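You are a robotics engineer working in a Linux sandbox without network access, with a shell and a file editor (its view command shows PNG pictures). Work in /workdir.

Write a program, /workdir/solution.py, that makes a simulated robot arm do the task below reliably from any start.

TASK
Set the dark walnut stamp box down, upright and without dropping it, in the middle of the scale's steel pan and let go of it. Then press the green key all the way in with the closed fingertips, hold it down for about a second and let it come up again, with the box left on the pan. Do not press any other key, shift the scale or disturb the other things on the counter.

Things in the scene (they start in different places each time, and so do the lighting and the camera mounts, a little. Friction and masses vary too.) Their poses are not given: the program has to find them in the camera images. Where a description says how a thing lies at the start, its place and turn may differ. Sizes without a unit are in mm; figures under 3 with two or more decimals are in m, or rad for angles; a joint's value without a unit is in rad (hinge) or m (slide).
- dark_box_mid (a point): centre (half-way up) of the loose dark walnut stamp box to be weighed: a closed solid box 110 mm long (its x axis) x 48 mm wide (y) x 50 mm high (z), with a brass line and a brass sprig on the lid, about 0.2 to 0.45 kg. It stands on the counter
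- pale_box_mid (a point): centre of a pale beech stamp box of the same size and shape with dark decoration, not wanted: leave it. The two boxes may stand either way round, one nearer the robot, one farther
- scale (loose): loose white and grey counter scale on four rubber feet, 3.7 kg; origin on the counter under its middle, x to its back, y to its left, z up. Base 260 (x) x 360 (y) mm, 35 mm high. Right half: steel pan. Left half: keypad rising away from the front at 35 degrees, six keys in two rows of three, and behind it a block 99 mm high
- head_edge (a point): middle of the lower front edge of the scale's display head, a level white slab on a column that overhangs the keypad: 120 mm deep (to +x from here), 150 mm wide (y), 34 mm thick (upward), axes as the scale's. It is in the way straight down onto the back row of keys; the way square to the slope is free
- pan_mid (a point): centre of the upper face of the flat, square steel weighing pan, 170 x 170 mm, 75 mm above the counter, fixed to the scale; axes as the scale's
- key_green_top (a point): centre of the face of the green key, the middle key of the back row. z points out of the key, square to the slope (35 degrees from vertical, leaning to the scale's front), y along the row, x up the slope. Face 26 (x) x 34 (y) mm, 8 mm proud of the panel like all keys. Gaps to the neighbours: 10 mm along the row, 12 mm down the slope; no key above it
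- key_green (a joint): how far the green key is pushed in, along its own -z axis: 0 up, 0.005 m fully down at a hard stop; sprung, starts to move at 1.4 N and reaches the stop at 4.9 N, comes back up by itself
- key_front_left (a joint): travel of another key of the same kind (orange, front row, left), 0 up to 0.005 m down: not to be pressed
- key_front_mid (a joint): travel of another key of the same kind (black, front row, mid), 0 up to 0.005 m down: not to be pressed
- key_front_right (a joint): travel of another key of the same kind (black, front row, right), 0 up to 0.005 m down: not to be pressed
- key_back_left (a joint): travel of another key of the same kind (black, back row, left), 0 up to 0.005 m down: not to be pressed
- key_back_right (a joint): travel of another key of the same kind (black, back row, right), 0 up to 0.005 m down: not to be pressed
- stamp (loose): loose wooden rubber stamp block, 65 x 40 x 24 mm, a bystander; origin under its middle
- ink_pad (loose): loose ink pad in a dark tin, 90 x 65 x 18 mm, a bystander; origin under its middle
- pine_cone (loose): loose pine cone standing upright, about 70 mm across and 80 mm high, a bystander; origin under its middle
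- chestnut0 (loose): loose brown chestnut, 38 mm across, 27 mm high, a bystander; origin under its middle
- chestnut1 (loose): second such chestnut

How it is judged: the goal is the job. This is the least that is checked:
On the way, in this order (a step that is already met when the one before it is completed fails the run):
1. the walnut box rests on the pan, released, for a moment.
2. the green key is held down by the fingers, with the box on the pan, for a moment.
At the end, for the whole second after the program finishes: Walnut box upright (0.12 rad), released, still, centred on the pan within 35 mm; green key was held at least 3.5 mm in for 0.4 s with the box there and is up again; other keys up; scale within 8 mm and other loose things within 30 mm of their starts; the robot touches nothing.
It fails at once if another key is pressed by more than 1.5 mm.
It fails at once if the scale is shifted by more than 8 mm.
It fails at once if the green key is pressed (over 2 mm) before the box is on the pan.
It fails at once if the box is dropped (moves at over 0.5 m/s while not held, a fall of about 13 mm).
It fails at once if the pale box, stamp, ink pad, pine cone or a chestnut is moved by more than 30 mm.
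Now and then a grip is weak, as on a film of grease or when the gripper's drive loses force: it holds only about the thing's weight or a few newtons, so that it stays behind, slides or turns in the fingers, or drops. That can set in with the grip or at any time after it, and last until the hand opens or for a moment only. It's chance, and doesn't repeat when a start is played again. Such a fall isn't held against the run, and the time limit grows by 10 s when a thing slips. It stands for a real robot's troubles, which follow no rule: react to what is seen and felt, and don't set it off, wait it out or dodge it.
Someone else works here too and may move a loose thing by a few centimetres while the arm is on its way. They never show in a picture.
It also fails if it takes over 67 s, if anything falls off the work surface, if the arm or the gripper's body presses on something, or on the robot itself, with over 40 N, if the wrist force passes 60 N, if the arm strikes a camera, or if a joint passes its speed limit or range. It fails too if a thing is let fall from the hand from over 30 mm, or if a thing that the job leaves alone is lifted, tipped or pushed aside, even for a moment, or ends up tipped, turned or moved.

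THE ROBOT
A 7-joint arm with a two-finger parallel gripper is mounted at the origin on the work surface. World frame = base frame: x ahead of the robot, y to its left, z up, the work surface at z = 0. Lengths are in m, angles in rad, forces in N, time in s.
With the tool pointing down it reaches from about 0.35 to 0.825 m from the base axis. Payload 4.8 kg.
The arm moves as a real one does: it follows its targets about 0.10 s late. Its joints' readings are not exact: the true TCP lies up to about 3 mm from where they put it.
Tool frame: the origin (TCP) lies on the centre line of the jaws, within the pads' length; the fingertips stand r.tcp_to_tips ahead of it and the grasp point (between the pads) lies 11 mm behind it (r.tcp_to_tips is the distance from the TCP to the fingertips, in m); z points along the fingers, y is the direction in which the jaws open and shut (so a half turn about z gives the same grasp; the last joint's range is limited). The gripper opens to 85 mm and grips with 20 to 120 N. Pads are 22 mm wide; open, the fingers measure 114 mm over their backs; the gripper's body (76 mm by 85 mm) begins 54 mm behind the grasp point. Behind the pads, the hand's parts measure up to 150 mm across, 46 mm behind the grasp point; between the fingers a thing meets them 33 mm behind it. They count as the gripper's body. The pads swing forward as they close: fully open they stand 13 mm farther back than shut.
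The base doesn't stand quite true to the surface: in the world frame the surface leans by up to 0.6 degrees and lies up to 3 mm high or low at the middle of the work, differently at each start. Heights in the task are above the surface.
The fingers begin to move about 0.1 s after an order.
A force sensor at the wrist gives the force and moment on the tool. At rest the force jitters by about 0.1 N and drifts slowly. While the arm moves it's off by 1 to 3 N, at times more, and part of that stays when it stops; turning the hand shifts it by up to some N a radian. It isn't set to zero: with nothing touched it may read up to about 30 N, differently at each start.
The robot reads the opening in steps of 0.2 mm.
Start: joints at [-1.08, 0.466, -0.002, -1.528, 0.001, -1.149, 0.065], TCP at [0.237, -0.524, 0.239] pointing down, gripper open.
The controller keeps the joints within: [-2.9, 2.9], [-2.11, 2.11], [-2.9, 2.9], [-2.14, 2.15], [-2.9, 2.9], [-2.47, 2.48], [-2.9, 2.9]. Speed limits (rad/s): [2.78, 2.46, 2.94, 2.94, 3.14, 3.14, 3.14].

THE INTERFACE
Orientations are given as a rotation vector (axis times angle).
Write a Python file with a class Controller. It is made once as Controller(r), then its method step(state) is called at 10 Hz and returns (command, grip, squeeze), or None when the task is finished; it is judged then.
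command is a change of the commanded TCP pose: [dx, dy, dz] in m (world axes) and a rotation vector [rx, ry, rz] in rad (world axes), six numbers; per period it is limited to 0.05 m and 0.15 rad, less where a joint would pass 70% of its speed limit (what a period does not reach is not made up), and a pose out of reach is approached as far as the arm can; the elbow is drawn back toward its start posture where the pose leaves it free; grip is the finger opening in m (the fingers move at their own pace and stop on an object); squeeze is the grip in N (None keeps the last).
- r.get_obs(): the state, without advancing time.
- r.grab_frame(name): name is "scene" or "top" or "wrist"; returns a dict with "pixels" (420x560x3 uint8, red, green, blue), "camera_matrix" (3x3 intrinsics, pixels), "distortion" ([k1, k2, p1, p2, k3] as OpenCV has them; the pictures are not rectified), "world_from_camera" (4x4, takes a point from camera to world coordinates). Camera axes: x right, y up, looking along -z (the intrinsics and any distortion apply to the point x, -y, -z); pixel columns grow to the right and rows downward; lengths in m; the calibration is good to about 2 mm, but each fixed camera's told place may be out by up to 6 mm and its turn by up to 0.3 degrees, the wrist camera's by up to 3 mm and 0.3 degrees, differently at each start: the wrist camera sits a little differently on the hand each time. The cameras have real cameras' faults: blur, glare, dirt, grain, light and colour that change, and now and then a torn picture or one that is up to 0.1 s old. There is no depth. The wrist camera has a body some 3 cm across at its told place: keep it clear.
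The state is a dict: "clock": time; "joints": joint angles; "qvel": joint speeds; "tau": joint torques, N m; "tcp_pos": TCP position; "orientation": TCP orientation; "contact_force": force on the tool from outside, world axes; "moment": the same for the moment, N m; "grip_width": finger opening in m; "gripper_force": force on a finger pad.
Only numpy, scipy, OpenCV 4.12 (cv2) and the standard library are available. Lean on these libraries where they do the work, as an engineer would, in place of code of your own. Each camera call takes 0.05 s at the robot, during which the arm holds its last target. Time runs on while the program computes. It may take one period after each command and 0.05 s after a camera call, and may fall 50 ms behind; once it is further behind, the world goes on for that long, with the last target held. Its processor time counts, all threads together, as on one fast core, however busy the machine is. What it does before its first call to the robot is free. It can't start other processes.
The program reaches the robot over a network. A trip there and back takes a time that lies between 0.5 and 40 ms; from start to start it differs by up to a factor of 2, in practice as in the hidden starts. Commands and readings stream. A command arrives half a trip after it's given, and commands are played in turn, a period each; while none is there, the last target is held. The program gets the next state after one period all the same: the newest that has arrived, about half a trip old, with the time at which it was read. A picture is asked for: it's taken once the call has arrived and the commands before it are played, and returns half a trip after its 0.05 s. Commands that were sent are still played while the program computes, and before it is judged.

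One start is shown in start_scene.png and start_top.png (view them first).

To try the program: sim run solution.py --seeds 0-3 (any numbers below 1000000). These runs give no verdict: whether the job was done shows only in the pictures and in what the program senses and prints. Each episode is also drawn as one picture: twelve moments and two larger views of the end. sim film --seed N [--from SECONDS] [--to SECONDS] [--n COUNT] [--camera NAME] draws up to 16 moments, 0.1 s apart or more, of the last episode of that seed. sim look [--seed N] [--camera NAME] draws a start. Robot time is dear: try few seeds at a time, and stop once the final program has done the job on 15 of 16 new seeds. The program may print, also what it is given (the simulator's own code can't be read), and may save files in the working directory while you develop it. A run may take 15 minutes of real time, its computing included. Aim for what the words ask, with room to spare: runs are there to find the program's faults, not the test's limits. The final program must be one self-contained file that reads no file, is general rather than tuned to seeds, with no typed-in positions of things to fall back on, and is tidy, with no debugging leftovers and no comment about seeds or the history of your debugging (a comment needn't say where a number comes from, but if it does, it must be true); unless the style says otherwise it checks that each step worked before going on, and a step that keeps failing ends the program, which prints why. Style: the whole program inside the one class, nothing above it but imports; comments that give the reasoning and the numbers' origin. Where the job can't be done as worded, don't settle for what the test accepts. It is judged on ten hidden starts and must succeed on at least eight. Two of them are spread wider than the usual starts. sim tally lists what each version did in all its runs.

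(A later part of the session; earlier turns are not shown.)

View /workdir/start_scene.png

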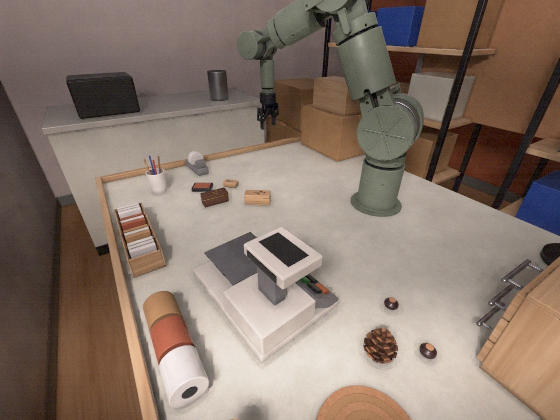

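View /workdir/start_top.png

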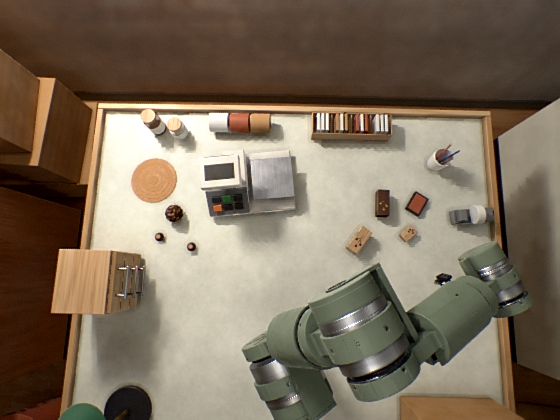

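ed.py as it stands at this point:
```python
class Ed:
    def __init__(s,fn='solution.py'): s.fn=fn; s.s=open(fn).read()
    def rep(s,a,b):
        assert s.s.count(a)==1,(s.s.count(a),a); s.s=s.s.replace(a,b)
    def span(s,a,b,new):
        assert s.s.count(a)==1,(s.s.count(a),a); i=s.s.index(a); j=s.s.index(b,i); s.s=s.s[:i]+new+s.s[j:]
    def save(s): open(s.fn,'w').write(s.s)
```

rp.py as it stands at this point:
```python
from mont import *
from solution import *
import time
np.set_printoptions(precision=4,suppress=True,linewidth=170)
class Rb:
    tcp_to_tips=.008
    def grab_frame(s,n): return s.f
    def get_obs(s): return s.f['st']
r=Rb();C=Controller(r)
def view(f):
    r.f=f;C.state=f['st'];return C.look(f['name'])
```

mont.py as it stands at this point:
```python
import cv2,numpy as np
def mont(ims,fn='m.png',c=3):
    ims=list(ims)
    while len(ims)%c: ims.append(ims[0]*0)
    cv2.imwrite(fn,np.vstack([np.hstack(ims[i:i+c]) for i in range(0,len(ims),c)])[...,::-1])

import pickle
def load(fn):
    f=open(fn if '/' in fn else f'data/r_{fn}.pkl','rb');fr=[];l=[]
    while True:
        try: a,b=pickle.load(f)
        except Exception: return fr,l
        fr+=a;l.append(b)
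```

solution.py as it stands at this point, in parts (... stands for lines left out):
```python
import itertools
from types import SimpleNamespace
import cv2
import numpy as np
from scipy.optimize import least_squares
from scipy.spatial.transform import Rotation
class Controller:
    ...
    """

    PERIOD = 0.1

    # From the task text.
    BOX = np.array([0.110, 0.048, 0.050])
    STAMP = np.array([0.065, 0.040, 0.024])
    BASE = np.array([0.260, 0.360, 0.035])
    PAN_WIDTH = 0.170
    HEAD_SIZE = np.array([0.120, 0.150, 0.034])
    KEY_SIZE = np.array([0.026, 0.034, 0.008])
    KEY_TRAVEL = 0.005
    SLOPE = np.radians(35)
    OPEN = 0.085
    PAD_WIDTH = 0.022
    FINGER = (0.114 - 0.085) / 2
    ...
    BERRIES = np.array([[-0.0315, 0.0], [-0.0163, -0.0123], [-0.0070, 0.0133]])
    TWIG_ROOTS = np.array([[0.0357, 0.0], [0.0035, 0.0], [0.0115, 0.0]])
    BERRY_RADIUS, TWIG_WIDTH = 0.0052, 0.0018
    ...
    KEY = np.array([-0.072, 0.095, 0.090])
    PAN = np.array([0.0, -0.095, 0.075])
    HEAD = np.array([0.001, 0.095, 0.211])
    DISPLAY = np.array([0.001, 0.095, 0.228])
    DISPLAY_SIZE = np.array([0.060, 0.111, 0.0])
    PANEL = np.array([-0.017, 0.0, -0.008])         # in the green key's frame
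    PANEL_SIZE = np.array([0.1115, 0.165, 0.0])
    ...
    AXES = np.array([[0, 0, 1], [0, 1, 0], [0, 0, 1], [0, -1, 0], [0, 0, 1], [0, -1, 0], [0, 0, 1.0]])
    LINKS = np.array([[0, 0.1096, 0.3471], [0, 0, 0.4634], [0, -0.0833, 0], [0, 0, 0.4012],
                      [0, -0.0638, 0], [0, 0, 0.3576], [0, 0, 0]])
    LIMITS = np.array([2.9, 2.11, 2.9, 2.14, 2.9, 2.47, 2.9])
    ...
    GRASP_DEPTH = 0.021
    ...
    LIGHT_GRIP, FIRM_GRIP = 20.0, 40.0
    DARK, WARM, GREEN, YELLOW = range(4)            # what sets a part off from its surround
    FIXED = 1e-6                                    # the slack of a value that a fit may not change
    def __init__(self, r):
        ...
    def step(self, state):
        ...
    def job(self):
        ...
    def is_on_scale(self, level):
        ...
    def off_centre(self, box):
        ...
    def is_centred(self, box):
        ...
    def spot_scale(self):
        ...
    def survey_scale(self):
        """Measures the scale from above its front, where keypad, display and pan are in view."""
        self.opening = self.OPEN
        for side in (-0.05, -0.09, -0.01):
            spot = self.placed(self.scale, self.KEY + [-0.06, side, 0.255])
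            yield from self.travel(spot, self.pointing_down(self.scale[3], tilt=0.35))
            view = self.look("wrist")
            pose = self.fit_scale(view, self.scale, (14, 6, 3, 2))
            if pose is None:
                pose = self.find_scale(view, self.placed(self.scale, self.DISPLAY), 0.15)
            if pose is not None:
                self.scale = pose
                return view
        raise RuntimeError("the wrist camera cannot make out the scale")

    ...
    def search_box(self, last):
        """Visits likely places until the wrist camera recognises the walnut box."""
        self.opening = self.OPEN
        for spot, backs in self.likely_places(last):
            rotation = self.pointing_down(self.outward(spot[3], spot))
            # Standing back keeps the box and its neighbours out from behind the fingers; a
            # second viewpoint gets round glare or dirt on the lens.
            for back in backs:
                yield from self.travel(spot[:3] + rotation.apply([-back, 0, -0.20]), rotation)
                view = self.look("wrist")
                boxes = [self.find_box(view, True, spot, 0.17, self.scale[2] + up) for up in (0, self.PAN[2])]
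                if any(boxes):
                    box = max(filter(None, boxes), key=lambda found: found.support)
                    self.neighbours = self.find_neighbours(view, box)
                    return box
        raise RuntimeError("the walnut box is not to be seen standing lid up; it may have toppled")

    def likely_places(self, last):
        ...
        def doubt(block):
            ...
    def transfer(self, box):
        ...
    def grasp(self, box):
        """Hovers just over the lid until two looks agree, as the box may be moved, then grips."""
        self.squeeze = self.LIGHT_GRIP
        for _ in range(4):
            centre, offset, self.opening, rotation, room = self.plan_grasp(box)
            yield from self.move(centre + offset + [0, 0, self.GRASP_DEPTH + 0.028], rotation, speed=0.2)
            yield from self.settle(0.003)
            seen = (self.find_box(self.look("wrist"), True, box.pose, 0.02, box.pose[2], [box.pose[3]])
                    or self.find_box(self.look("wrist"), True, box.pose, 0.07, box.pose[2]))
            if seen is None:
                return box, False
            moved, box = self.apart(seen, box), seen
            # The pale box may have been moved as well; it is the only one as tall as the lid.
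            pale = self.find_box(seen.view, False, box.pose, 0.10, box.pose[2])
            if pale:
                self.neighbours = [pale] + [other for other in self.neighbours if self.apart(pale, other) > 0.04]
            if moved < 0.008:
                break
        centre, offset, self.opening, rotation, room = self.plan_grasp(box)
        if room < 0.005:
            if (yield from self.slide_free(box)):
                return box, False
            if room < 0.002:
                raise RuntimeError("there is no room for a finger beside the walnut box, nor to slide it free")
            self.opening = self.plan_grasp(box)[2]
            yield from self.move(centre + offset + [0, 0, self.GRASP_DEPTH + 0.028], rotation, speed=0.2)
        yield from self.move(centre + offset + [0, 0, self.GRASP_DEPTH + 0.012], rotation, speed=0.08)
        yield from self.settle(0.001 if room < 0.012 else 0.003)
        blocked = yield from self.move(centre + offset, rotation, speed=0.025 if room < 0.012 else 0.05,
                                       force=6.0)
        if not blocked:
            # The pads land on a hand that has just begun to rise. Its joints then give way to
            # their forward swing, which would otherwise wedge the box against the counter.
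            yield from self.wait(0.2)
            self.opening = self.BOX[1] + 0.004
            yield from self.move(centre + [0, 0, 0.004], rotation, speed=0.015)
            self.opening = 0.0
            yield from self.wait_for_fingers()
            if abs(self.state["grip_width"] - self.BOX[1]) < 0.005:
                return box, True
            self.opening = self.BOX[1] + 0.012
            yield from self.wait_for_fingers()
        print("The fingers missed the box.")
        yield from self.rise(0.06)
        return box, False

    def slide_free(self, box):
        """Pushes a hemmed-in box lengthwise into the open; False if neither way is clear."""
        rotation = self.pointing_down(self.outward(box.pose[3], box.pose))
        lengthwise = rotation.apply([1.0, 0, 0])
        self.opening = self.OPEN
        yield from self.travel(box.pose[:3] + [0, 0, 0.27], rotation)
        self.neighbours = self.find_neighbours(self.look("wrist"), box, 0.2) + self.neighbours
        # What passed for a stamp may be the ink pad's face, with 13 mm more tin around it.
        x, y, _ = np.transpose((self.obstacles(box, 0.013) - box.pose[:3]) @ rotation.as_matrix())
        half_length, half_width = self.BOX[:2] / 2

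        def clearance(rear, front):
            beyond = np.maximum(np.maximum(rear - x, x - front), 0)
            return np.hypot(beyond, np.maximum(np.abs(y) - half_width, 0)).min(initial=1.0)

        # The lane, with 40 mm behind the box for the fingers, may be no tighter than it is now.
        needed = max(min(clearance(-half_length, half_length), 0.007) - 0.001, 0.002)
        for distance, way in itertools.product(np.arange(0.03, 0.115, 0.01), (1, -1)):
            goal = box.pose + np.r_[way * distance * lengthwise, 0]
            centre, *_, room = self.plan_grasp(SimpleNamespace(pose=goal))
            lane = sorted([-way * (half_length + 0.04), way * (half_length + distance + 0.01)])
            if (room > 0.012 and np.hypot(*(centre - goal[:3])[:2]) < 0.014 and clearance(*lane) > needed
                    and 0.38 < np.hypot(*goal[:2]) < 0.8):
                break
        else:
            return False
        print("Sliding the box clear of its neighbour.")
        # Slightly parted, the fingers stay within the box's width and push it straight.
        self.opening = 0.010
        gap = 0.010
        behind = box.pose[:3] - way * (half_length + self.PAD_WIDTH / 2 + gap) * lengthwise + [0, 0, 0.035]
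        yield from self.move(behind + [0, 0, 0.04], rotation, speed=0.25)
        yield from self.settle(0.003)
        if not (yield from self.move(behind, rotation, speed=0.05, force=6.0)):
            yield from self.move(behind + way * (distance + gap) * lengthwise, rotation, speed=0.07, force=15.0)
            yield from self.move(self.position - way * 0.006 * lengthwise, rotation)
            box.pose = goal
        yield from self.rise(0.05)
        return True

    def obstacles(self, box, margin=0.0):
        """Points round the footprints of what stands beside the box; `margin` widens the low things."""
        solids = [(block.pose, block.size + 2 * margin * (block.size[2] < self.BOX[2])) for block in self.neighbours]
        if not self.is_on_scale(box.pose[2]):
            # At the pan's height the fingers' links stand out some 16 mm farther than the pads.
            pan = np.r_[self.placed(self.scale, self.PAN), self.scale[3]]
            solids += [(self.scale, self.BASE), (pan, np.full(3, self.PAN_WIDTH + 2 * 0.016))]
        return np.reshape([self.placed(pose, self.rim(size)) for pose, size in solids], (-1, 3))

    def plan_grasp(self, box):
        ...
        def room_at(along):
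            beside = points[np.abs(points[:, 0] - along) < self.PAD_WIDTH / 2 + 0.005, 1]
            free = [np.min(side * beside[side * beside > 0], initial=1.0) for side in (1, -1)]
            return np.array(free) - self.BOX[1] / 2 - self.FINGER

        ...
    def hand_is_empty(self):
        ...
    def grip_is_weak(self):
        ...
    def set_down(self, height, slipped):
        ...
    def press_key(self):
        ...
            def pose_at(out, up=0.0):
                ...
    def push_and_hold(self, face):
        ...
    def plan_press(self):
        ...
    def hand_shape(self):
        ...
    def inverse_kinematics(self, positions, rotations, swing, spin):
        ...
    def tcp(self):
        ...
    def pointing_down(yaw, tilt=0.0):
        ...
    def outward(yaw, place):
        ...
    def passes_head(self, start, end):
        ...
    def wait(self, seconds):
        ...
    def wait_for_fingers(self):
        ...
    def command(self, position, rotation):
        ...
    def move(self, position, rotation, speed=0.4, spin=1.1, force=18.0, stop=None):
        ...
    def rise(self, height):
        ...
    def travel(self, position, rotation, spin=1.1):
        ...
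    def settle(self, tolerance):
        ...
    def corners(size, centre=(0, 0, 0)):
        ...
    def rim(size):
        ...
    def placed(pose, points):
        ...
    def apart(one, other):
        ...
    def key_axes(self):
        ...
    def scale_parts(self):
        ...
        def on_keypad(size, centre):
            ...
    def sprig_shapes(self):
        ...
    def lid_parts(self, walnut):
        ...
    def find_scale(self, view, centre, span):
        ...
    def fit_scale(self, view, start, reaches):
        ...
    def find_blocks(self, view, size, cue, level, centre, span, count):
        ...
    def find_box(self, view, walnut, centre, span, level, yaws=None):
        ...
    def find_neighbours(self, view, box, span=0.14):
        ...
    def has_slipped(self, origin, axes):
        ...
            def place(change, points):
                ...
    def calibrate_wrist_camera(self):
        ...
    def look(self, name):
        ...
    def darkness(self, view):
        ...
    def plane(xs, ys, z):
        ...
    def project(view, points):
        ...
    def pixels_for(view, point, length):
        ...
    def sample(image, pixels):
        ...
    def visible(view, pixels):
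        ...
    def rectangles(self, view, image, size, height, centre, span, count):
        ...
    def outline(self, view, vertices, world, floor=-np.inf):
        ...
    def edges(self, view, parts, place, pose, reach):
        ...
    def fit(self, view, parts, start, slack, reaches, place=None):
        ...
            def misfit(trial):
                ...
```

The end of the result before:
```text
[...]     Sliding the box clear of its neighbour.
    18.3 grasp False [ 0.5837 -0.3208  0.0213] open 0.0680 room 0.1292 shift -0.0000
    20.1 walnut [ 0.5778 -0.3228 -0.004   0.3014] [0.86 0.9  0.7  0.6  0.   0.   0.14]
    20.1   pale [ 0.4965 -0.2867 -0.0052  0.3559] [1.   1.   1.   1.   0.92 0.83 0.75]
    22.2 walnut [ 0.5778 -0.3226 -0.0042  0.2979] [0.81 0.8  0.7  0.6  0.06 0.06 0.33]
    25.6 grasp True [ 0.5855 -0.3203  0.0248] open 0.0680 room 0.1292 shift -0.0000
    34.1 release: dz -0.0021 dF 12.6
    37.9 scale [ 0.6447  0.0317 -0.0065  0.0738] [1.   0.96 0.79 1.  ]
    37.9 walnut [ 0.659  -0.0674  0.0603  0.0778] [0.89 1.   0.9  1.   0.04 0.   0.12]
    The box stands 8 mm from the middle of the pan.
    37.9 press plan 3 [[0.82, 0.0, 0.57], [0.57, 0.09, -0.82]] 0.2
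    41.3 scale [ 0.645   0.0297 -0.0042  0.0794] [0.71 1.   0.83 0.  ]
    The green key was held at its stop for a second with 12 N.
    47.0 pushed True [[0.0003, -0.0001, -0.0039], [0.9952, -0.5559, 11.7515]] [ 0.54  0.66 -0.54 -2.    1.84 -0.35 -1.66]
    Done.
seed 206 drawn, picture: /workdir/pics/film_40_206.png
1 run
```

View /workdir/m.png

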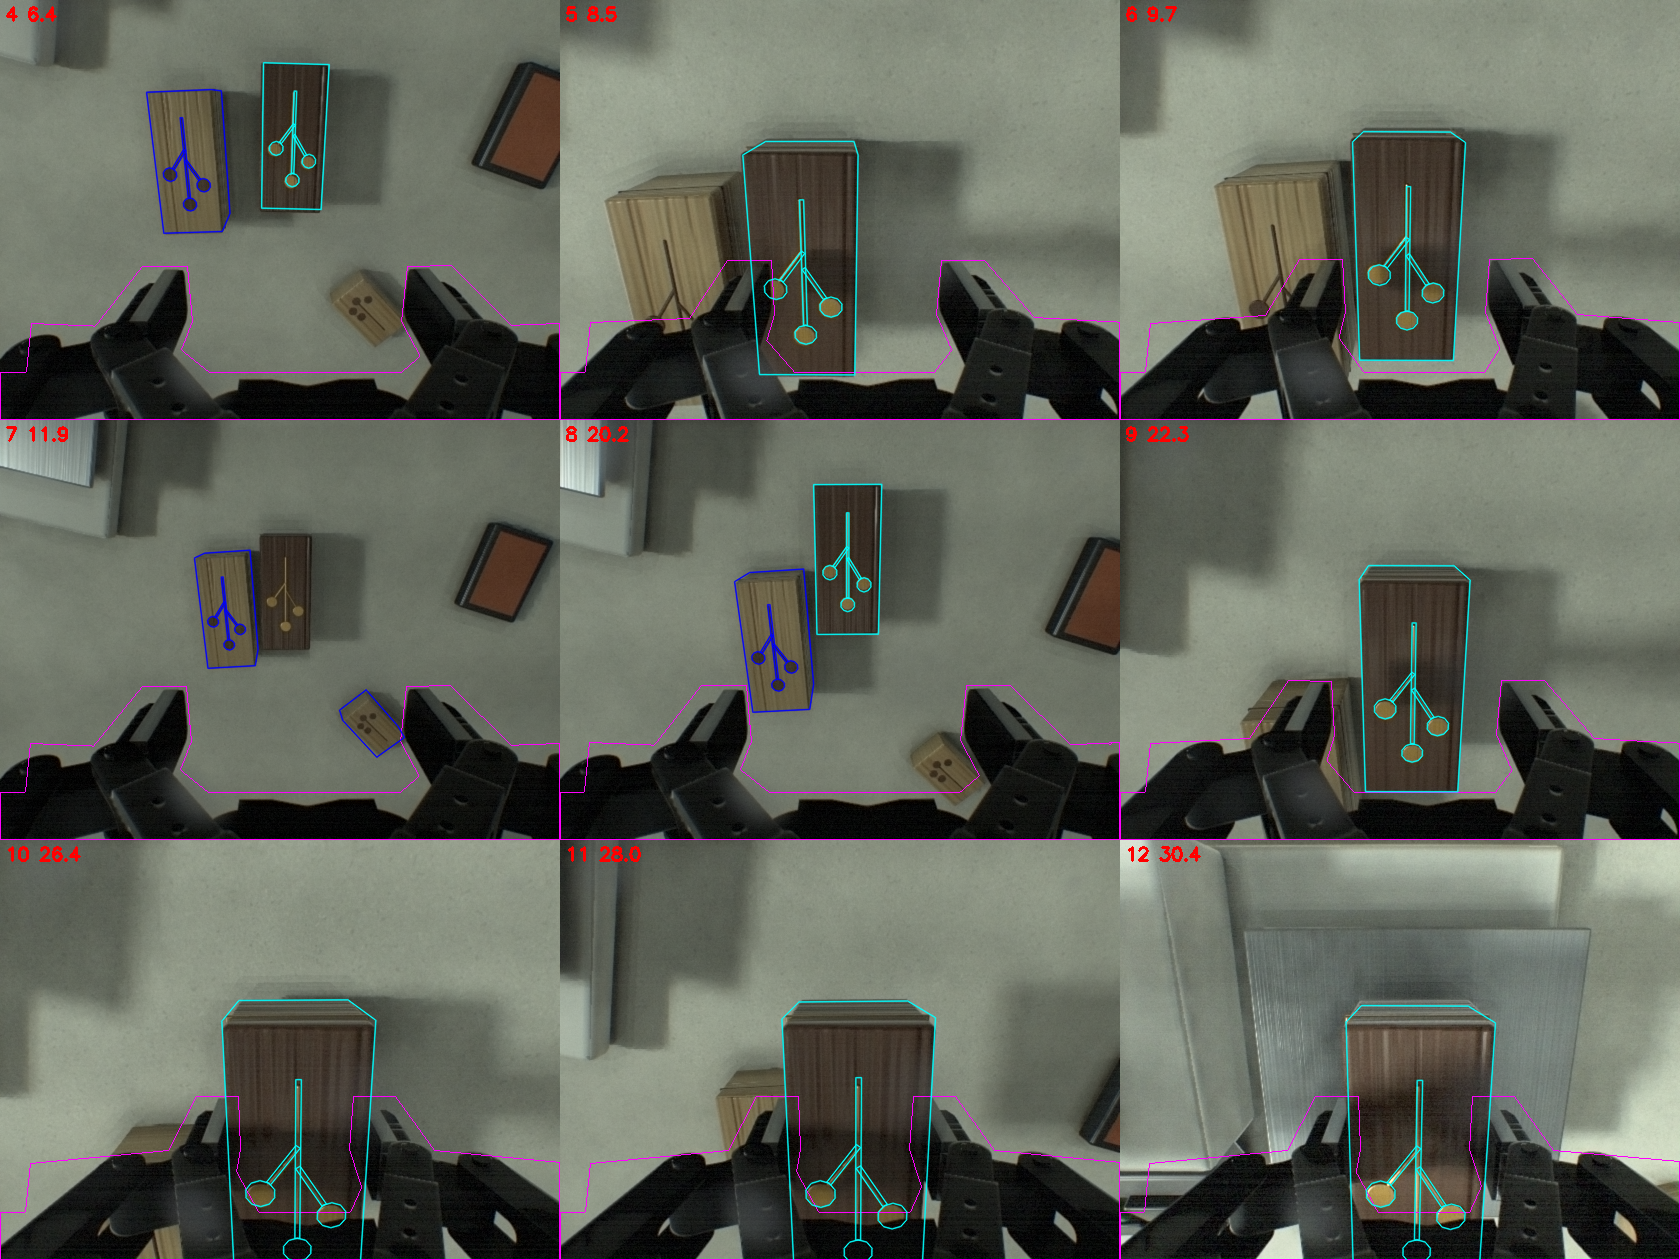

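```bash
cd /workdir; python3 - <<'E'
from ed import Ed
e=Ed()
e.rep("    BASE = np.array","    INK_PAD = np.array([0.090, 0.065, 0.018])\n    BASE = np.array")
e.span('        self.neighbours = self.find_neighbours(self.look("wrist"), box, 0.2)',"        half_length, half_width",'''        view = self.look("wrist")
        # The ink pad is too low to meet a finger, but it would meet the sliding box.
        tins = self.find_blocks(view, self.INK_PAD, self.DARK, box.pose[2], box.pose, 0.22, 4)
        self.neighbours += self.find_neighbours(view, box, 0.2)
        self.neighbours += [tin for tin in tins if tin.support > 0.65
                            and all(self.apart(tin, other) > 0.045 for other in [box] + self.neighbours
                                    if other.size is self.BOX)]
        x, y, _ = np.transpose((self.obstacles(box) - box.pose[:3]) @ rotation.as_matrix())
''')
e.span("    def obstacles(","        if not self.is_on_scale",'''    def obstacles(self, box):
        """Points round the footprints of what stands beside the box."""
        solids = [(block.pose, block.size) for block in self.neighbours]
''')
e.rep("            beside = points[np.abs(points[:, 0] - along) < self.PAD_WIDTH / 2 + 0.005, 1]","            # The hand strays lengthwise by up to 4 mm on its way down; 9 mm allow for that.\n            beside = points[np.abs(points[:, 0] - along) < self.PAD_WIDTH / 2 + 0.009, 1]")
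e.save()
E
cat > t10.py <<'E'
from rp import *
import glob
for fn in sorted(glob.glob('data/r_*'))[7:]:
    fr,l=load(fn)
    for i in ([4,7] if '667375' in fn else [4]):
        f=fr[i];print(fn[7:-4],[(b.pose[:2].round(3).tolist(),round(float(b.support),2)) for b in C.find_blocks(view(f),C.INK_PAD,C.DARK,-.003,f['st']['tcp_pos'],.22,4) if b.support>.4])
E
python3 t10.py; awk 'length>120' solution.py
```

```text
214761985 [([0.512, -0.258], 0.58), ([0.556, -0.338], 0.41)]
214762073 [([0.402, -0.231], 0.49)]
214762107 [([0.362, -0.281], 0.5), ([0.526, -0.347], 0.46)]
214762162 [([0.382, -0.342], 0.49), ([0.415, -0.343], 0.48)]
214791604 [([0.49, -0.234], 0.56)]
214797982 [([0.58, -0.521], 1.0), ([0.61, -0.248], 0.6)]
214932077 [([0.403, -0.229], 0.63)]
214932119 [([0.475, -0.237], 0.54)]
214932126 [([0.573, -0.42], 0.56), ([0.617, -0.53], 0.91), ([0.457, -0.323], 0.71)]
214932143 [([0.415, -0.343], 0.48)]
214962774 [([0.583, -0.514], 0.51), ([0.433, -0.392], 0.54), ([0.441, -0.486], 0.63)]
214964034 [([0.447, -0.399], 0.69)]
215275285 [([0.53, -0.272], 0.54)]
215275292 [([0.41, -0.393], 0.5), ([0.376, -0.409], 0.49), ([0.419, -0.494], 0.59)]
215275312 [([0.474, -0.25], 0.67)]
215275418 [([0.433, -0.371], 0.55)]
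215305546 [([0.508, -0.198], 0.49)]
215306447 [([0.501, -0.356], 0.47), ([0.434, -0.27], 0.48), ([0.449, -0.468], 0.5)]
215389016 [([0.593, -0.353], 0.49), ([0.547, -0.528], 0.64), ([0.394, -0.264], 0.68)]
215425125 [([0.622, -0.273], 0.74), ([0.564, -0.477], 0.44)]
215604582 [([0.549, -0.349], 0.59), ([0.612, -0.549], 0.66), ([0.476, -0.293], 0.46)]
215667375 [([0.549, -0.349], 0.59), ([0.612, -0.55], 0.95), ([0.506, -0.282], 0.51), ([0.415, -0.495], 0.5)]
215667375 [([0.613, -0.559], 0.67), ([0.539, -0.328], 0.72)]
```

```bash
cd /workdir; python3 - <<'E'
from ed import Ed
e=Ed()
e.rep("tin.support > 0.65","tin.support > 0.55")
e.rep("        centre, offset, self.opening, rotation, room = self.plan_grasp(box)\n        if room < 0.005:","        centre, offset, opening, rotation, room = self.plan_grasp(box)\n        self.opening = opening\n        if room < 0.005:")
e.rep("self.opening = self.plan_grasp(box)[2]","self.opening = opening")
e.save()
E
for s in 300-303 304-307; do sim run solution.py --seeds $s; done
```

```text
seed 300: ran (42.12 s, 0.97 s of it while the program computed)
  peaks (forces smoothed over 0.04 s; joint_speed as a share of its limit): {'wrist_N': 17.21, 'joint_speed': 0.46}; upsets: ['dark_box was moved 15 mm at 7.3 s']
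  printed:
    The box stands 6 mm from the middle of the pan.
    The green key was held at its stop for a second with 16 N.
    Done.
seed 301: ran (36.12 s, 0.92 s of it while the program computed)
  peaks (forces smoothed over 0.04 s; joint_speed as a share of its limit): {'wrist_N': 15.89, 'joint_speed': 0.46}; upsets: ['dark_box was moved 23 mm at 5.2 s']
  printed:
    The box stands 7 mm from the middle of the pan.
    The green key was held at its stop for a second with 14 N.
    Done.
seed 302: ran (38.03 s, 0.91 s of it while the program computed)
  peaks (forces smoothed over 0.04 s; joint_speed as a share of its limit): {'wrist_N': 12.29, 'joint_speed': 0.49}; upsets: ['dark_box was moved 35 mm at 5.9 s']
  printed:
    The box stands 6 mm from the middle of the pan.
    The green key was held at its stop for a second with 12 N.
    Done.
seed 303: ran (39.48 s, 0.95 s of it while the program computed)
  peaks (forces smoothed over 0.04 s; joint_speed as a share of its limit): {'wrist_N': 15.03, 'joint_speed': 0.49}
  printed:
    The box stands 5 mm from the middle of the pan.
    The green key was held at its stop for a second with 15 N.
    Done.
seed 300 drawn, picture: /workdir/pics/film_44_300.png
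seed 301 drawn, picture: /workdir/pics/film_44_301.png
seed 302 drawn, picture: /workdir/pics/film_44_302.png
seed 303 drawn, picture: /workdir/pics/film_44_303.png
4 run
seed 304: ran (40.93 s, 0.91 s of it while the program computed)
  peaks (forces smoothed over 0.04 s; joint_speed as a share of its limit): {'wrist_N': 12.93, 'joint_speed': 0.73}
  printed:
    The box stands 8 mm from the middle of the pan.
    The green key was held at its stop for a second with 12 N.
    Done.
seed 305: ran (36.19 s, 0.97 s of it while the program computed)
  peaks (forces smoothed over 0.04 s; joint_speed as a share of its limit): {'wrist_N': 11.7, 'joint_speed': 0.36}; upsets: ['dark_box was moved 32 mm at 5.6 s']
  printed:
    The box stands 6 mm from the middle of the pan.
    The green key was held at its stop for a second with 11 N.
    Done.
seed 306: ran (49.34 s, 0.98 s of it while the program computed)
  peaks (forces smoothed over 0.04 s; joint_speed as a share of its limit): {'wrist_N': 12.56, 'joint_speed': 0.73}; upsets: ['dark_box was moved 31 mm at 5.5 s']
  printed:
    The box stands 8 mm from the middle of the pan.
    The green key was held at its stop for a second with 12 N.
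    Done.
seed 307: ran (46.03 s, 1.02 s of it while the program computed)
  peaks (forces smoothed over 0.04 s; joint_speed as a share of its limit): {'wrist_N': 14.27, 'joint_speed': 0.5}
  printed:
    The grip on the box did not hold.
    The box stands 10 mm from the middle of the pan.
    The green key was held at its stop for a second with 13 N.
    Done.
seed 304 drawn, picture: /workdir/pics/film_48_304.png
seed 305 drawn, picture: /workdir/pics/film_48_305.png
seed 306 drawn, picture: /workdir/pics/film_48_306.png
seed 307 drawn, picture: /workdir/pics/film_48_307.png
4 run
```

```bash
cd /workdir; for s in 308-311 312-315; do sim run solution.py --seeds $s; done; sim tally | tail -8; python3 -c "
from mont import *
import glob
ims=[cv2.imread(glob.glob(f'pics/film_*_{s}.png')[0])[675:,:,::-1] for s in range(300,316)]
mont([cv2.resize(i,None,fx=.6,fy=.6,interpolation=cv2.INTER_AREA) for i in ims],c=3)"
```

View /workdir/m.png

```text
seed 308: ran (37.61 s, 0.99 s of it while the program computed)
  peaks (forces smoothed over 0.04 s; joint_speed as a share of its limit): {'wrist_N': 11.68, 'joint_speed': 0.48}; upsets: ['dark_box was moved 21 mm at 5.9 s']
  printed:
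    The box stands 7 mm from the middle of the pan.
    The green key was held at its stop for a second with 11 N.
    Done.
seed 309: ran (38.93 s, 0.9 s of it while the program computed)
  peaks (forces smoothed over 0.04 s; joint_speed as a share of its limit): {'wrist_N': 12.2, 'joint_speed': 0.72}
  printed:
    The box stands 9 mm from the middle of the pan.
    The green key was held at its stop for a second with 12 N.
    Done.
seed 310: ran (40.5 s, 0.94 s of it while the program computed)
  peaks (forces smoothed over 0.04 s; joint_speed as a share of its limit): {'wrist_N': 13.03, 'joint_speed': 0.35}
  printed:
    The box stands 8 mm from the middle of the pan.
    The green key was held at its stop for a second with 12 N.
    Done.
seed 311: ran (35.14 s, 0.95 s of it while the program computed)
  peaks (forces smoothed over 0.04 s; joint_speed as a share of its limit): {'wrist_N': 12.22, 'joint_speed': 0.37}
  printed:
    The box stands 8 mm from the middle of the pan.
    The green key was held at its stop for a second with 12 N.
    Done.
seed 308 drawn, picture: /workdir/pics/film_52_308.png
seed 309 drawn, picture: /workdir/pics/film_52_309.png
seed 310 drawn, picture: /workdir/pics/film_52_310.png
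seed 311 drawn, picture: /workdir/pics/film_52_311.png
4 run
seed 312: ran (37.99 s, 0.97 s of it while the program computed)
  peaks (forces smoothed over 0.04 s; joint_speed as a share of its limit): {'wrist_N': 34.58, 'joint_speed': 0.41}; upsets: ['dark_box was moved 31 mm at 6.3 s']
  printed:
    The box stands 6 mm from the middle of the pan.
    The green key was held at its stop for a second with 26 N.
    Done.
seed 313: ran (39.12 s, 0.91 s of it while the program computed)
  peaks (forces smoothed over 0.04 s; joint_speed as a share of its limit): {'wrist_N': 11.39, 'joint_speed': 0.6}; upsets: ['dark_box was moved 16 mm at 6.3 s']
  printed:
    The box stands 4 mm from the middle of the pan.
    The green key was held at its stop for a second with 11 N.
    Done.
seed 314: ran (36.8 s, 0.91 s of it while the program computed)
  peaks (forces smoothed over 0.04 s; joint_speed as a share of its limit): {'wrist_N': 12.8, 'joint_speed': 0.47}; upsets: ['dark_box was moved 18 mm at 5.6 s']
  printed:
    The box stands 6 mm from the middle of the pan.
    The green key was held at its stop for a second with 12 N.
    Done.
seed 315: ran (38.69 s, 0.88 s of it while the program computed)
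  peaks (forces smoothed over 0.04 s; joint_speed as a share of its limit): {'wrist_N': 35.21, 'joint_speed': 0.71}
  printed:
    The box stands 7 mm from the middle of the pan.
    The green key was held at its stop for a second with 13 N.
    Done.
seed 312 drawn, picture: /workdir/pics/film_56_312.png
seed 313 drawn, picture: /workdir/pics/film_56_313.png
seed 314 drawn, picture: /workdir/pics/film_56_314.png
seed 315 drawn, picture: /workdir/pics/film_56_315.png
4 run
version 8, dev.py: 6 runs, on seeds 6,18,22,30,36,39; peak wrist force 26 N, highest fall 0 mm, largest shift of a thing to be left alone 0 mm
version 9, dev.py: 6 runs, on seeds 26,30,41,46,72,75; peak wrist force 24 N, highest fall 0 mm, largest shift of a thing to be left alone 0 mm
version 10, dev.py: 1 runs, on seeds 101; peak wrist force 12 N, highest fall 3 mm, largest shift of a thing to be left alone 0 mm
version 11, dev.py: 1 runs, on seeds 102; peak wrist force 18 N, highest fall 0 mm, largest shift of a thing to be left alone 0 mm
version 12, solution.py: 8 runs, on seeds 200-207; peak wrist force 26 N, highest fall 0 mm, largest shift of a thing to be left alone 0 mm
version 13, dev.py: 1 runs, on seeds 206; peak wrist force 1 N, highest fall 0 mm, largest shift of a thing to be left alone 0 mm
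version 14, dev.py: 1 runs, on seeds 206; peak wrist force 12 N, highest fall 0 mm, largest shift of a thing to be left alone 0 mm
version 15, solution.py as it stands: 16 runs, on seeds 300-315; peak wrist force 35 N, highest fall 0 mm, largest shift of a thing to be left alone 0 mm
```

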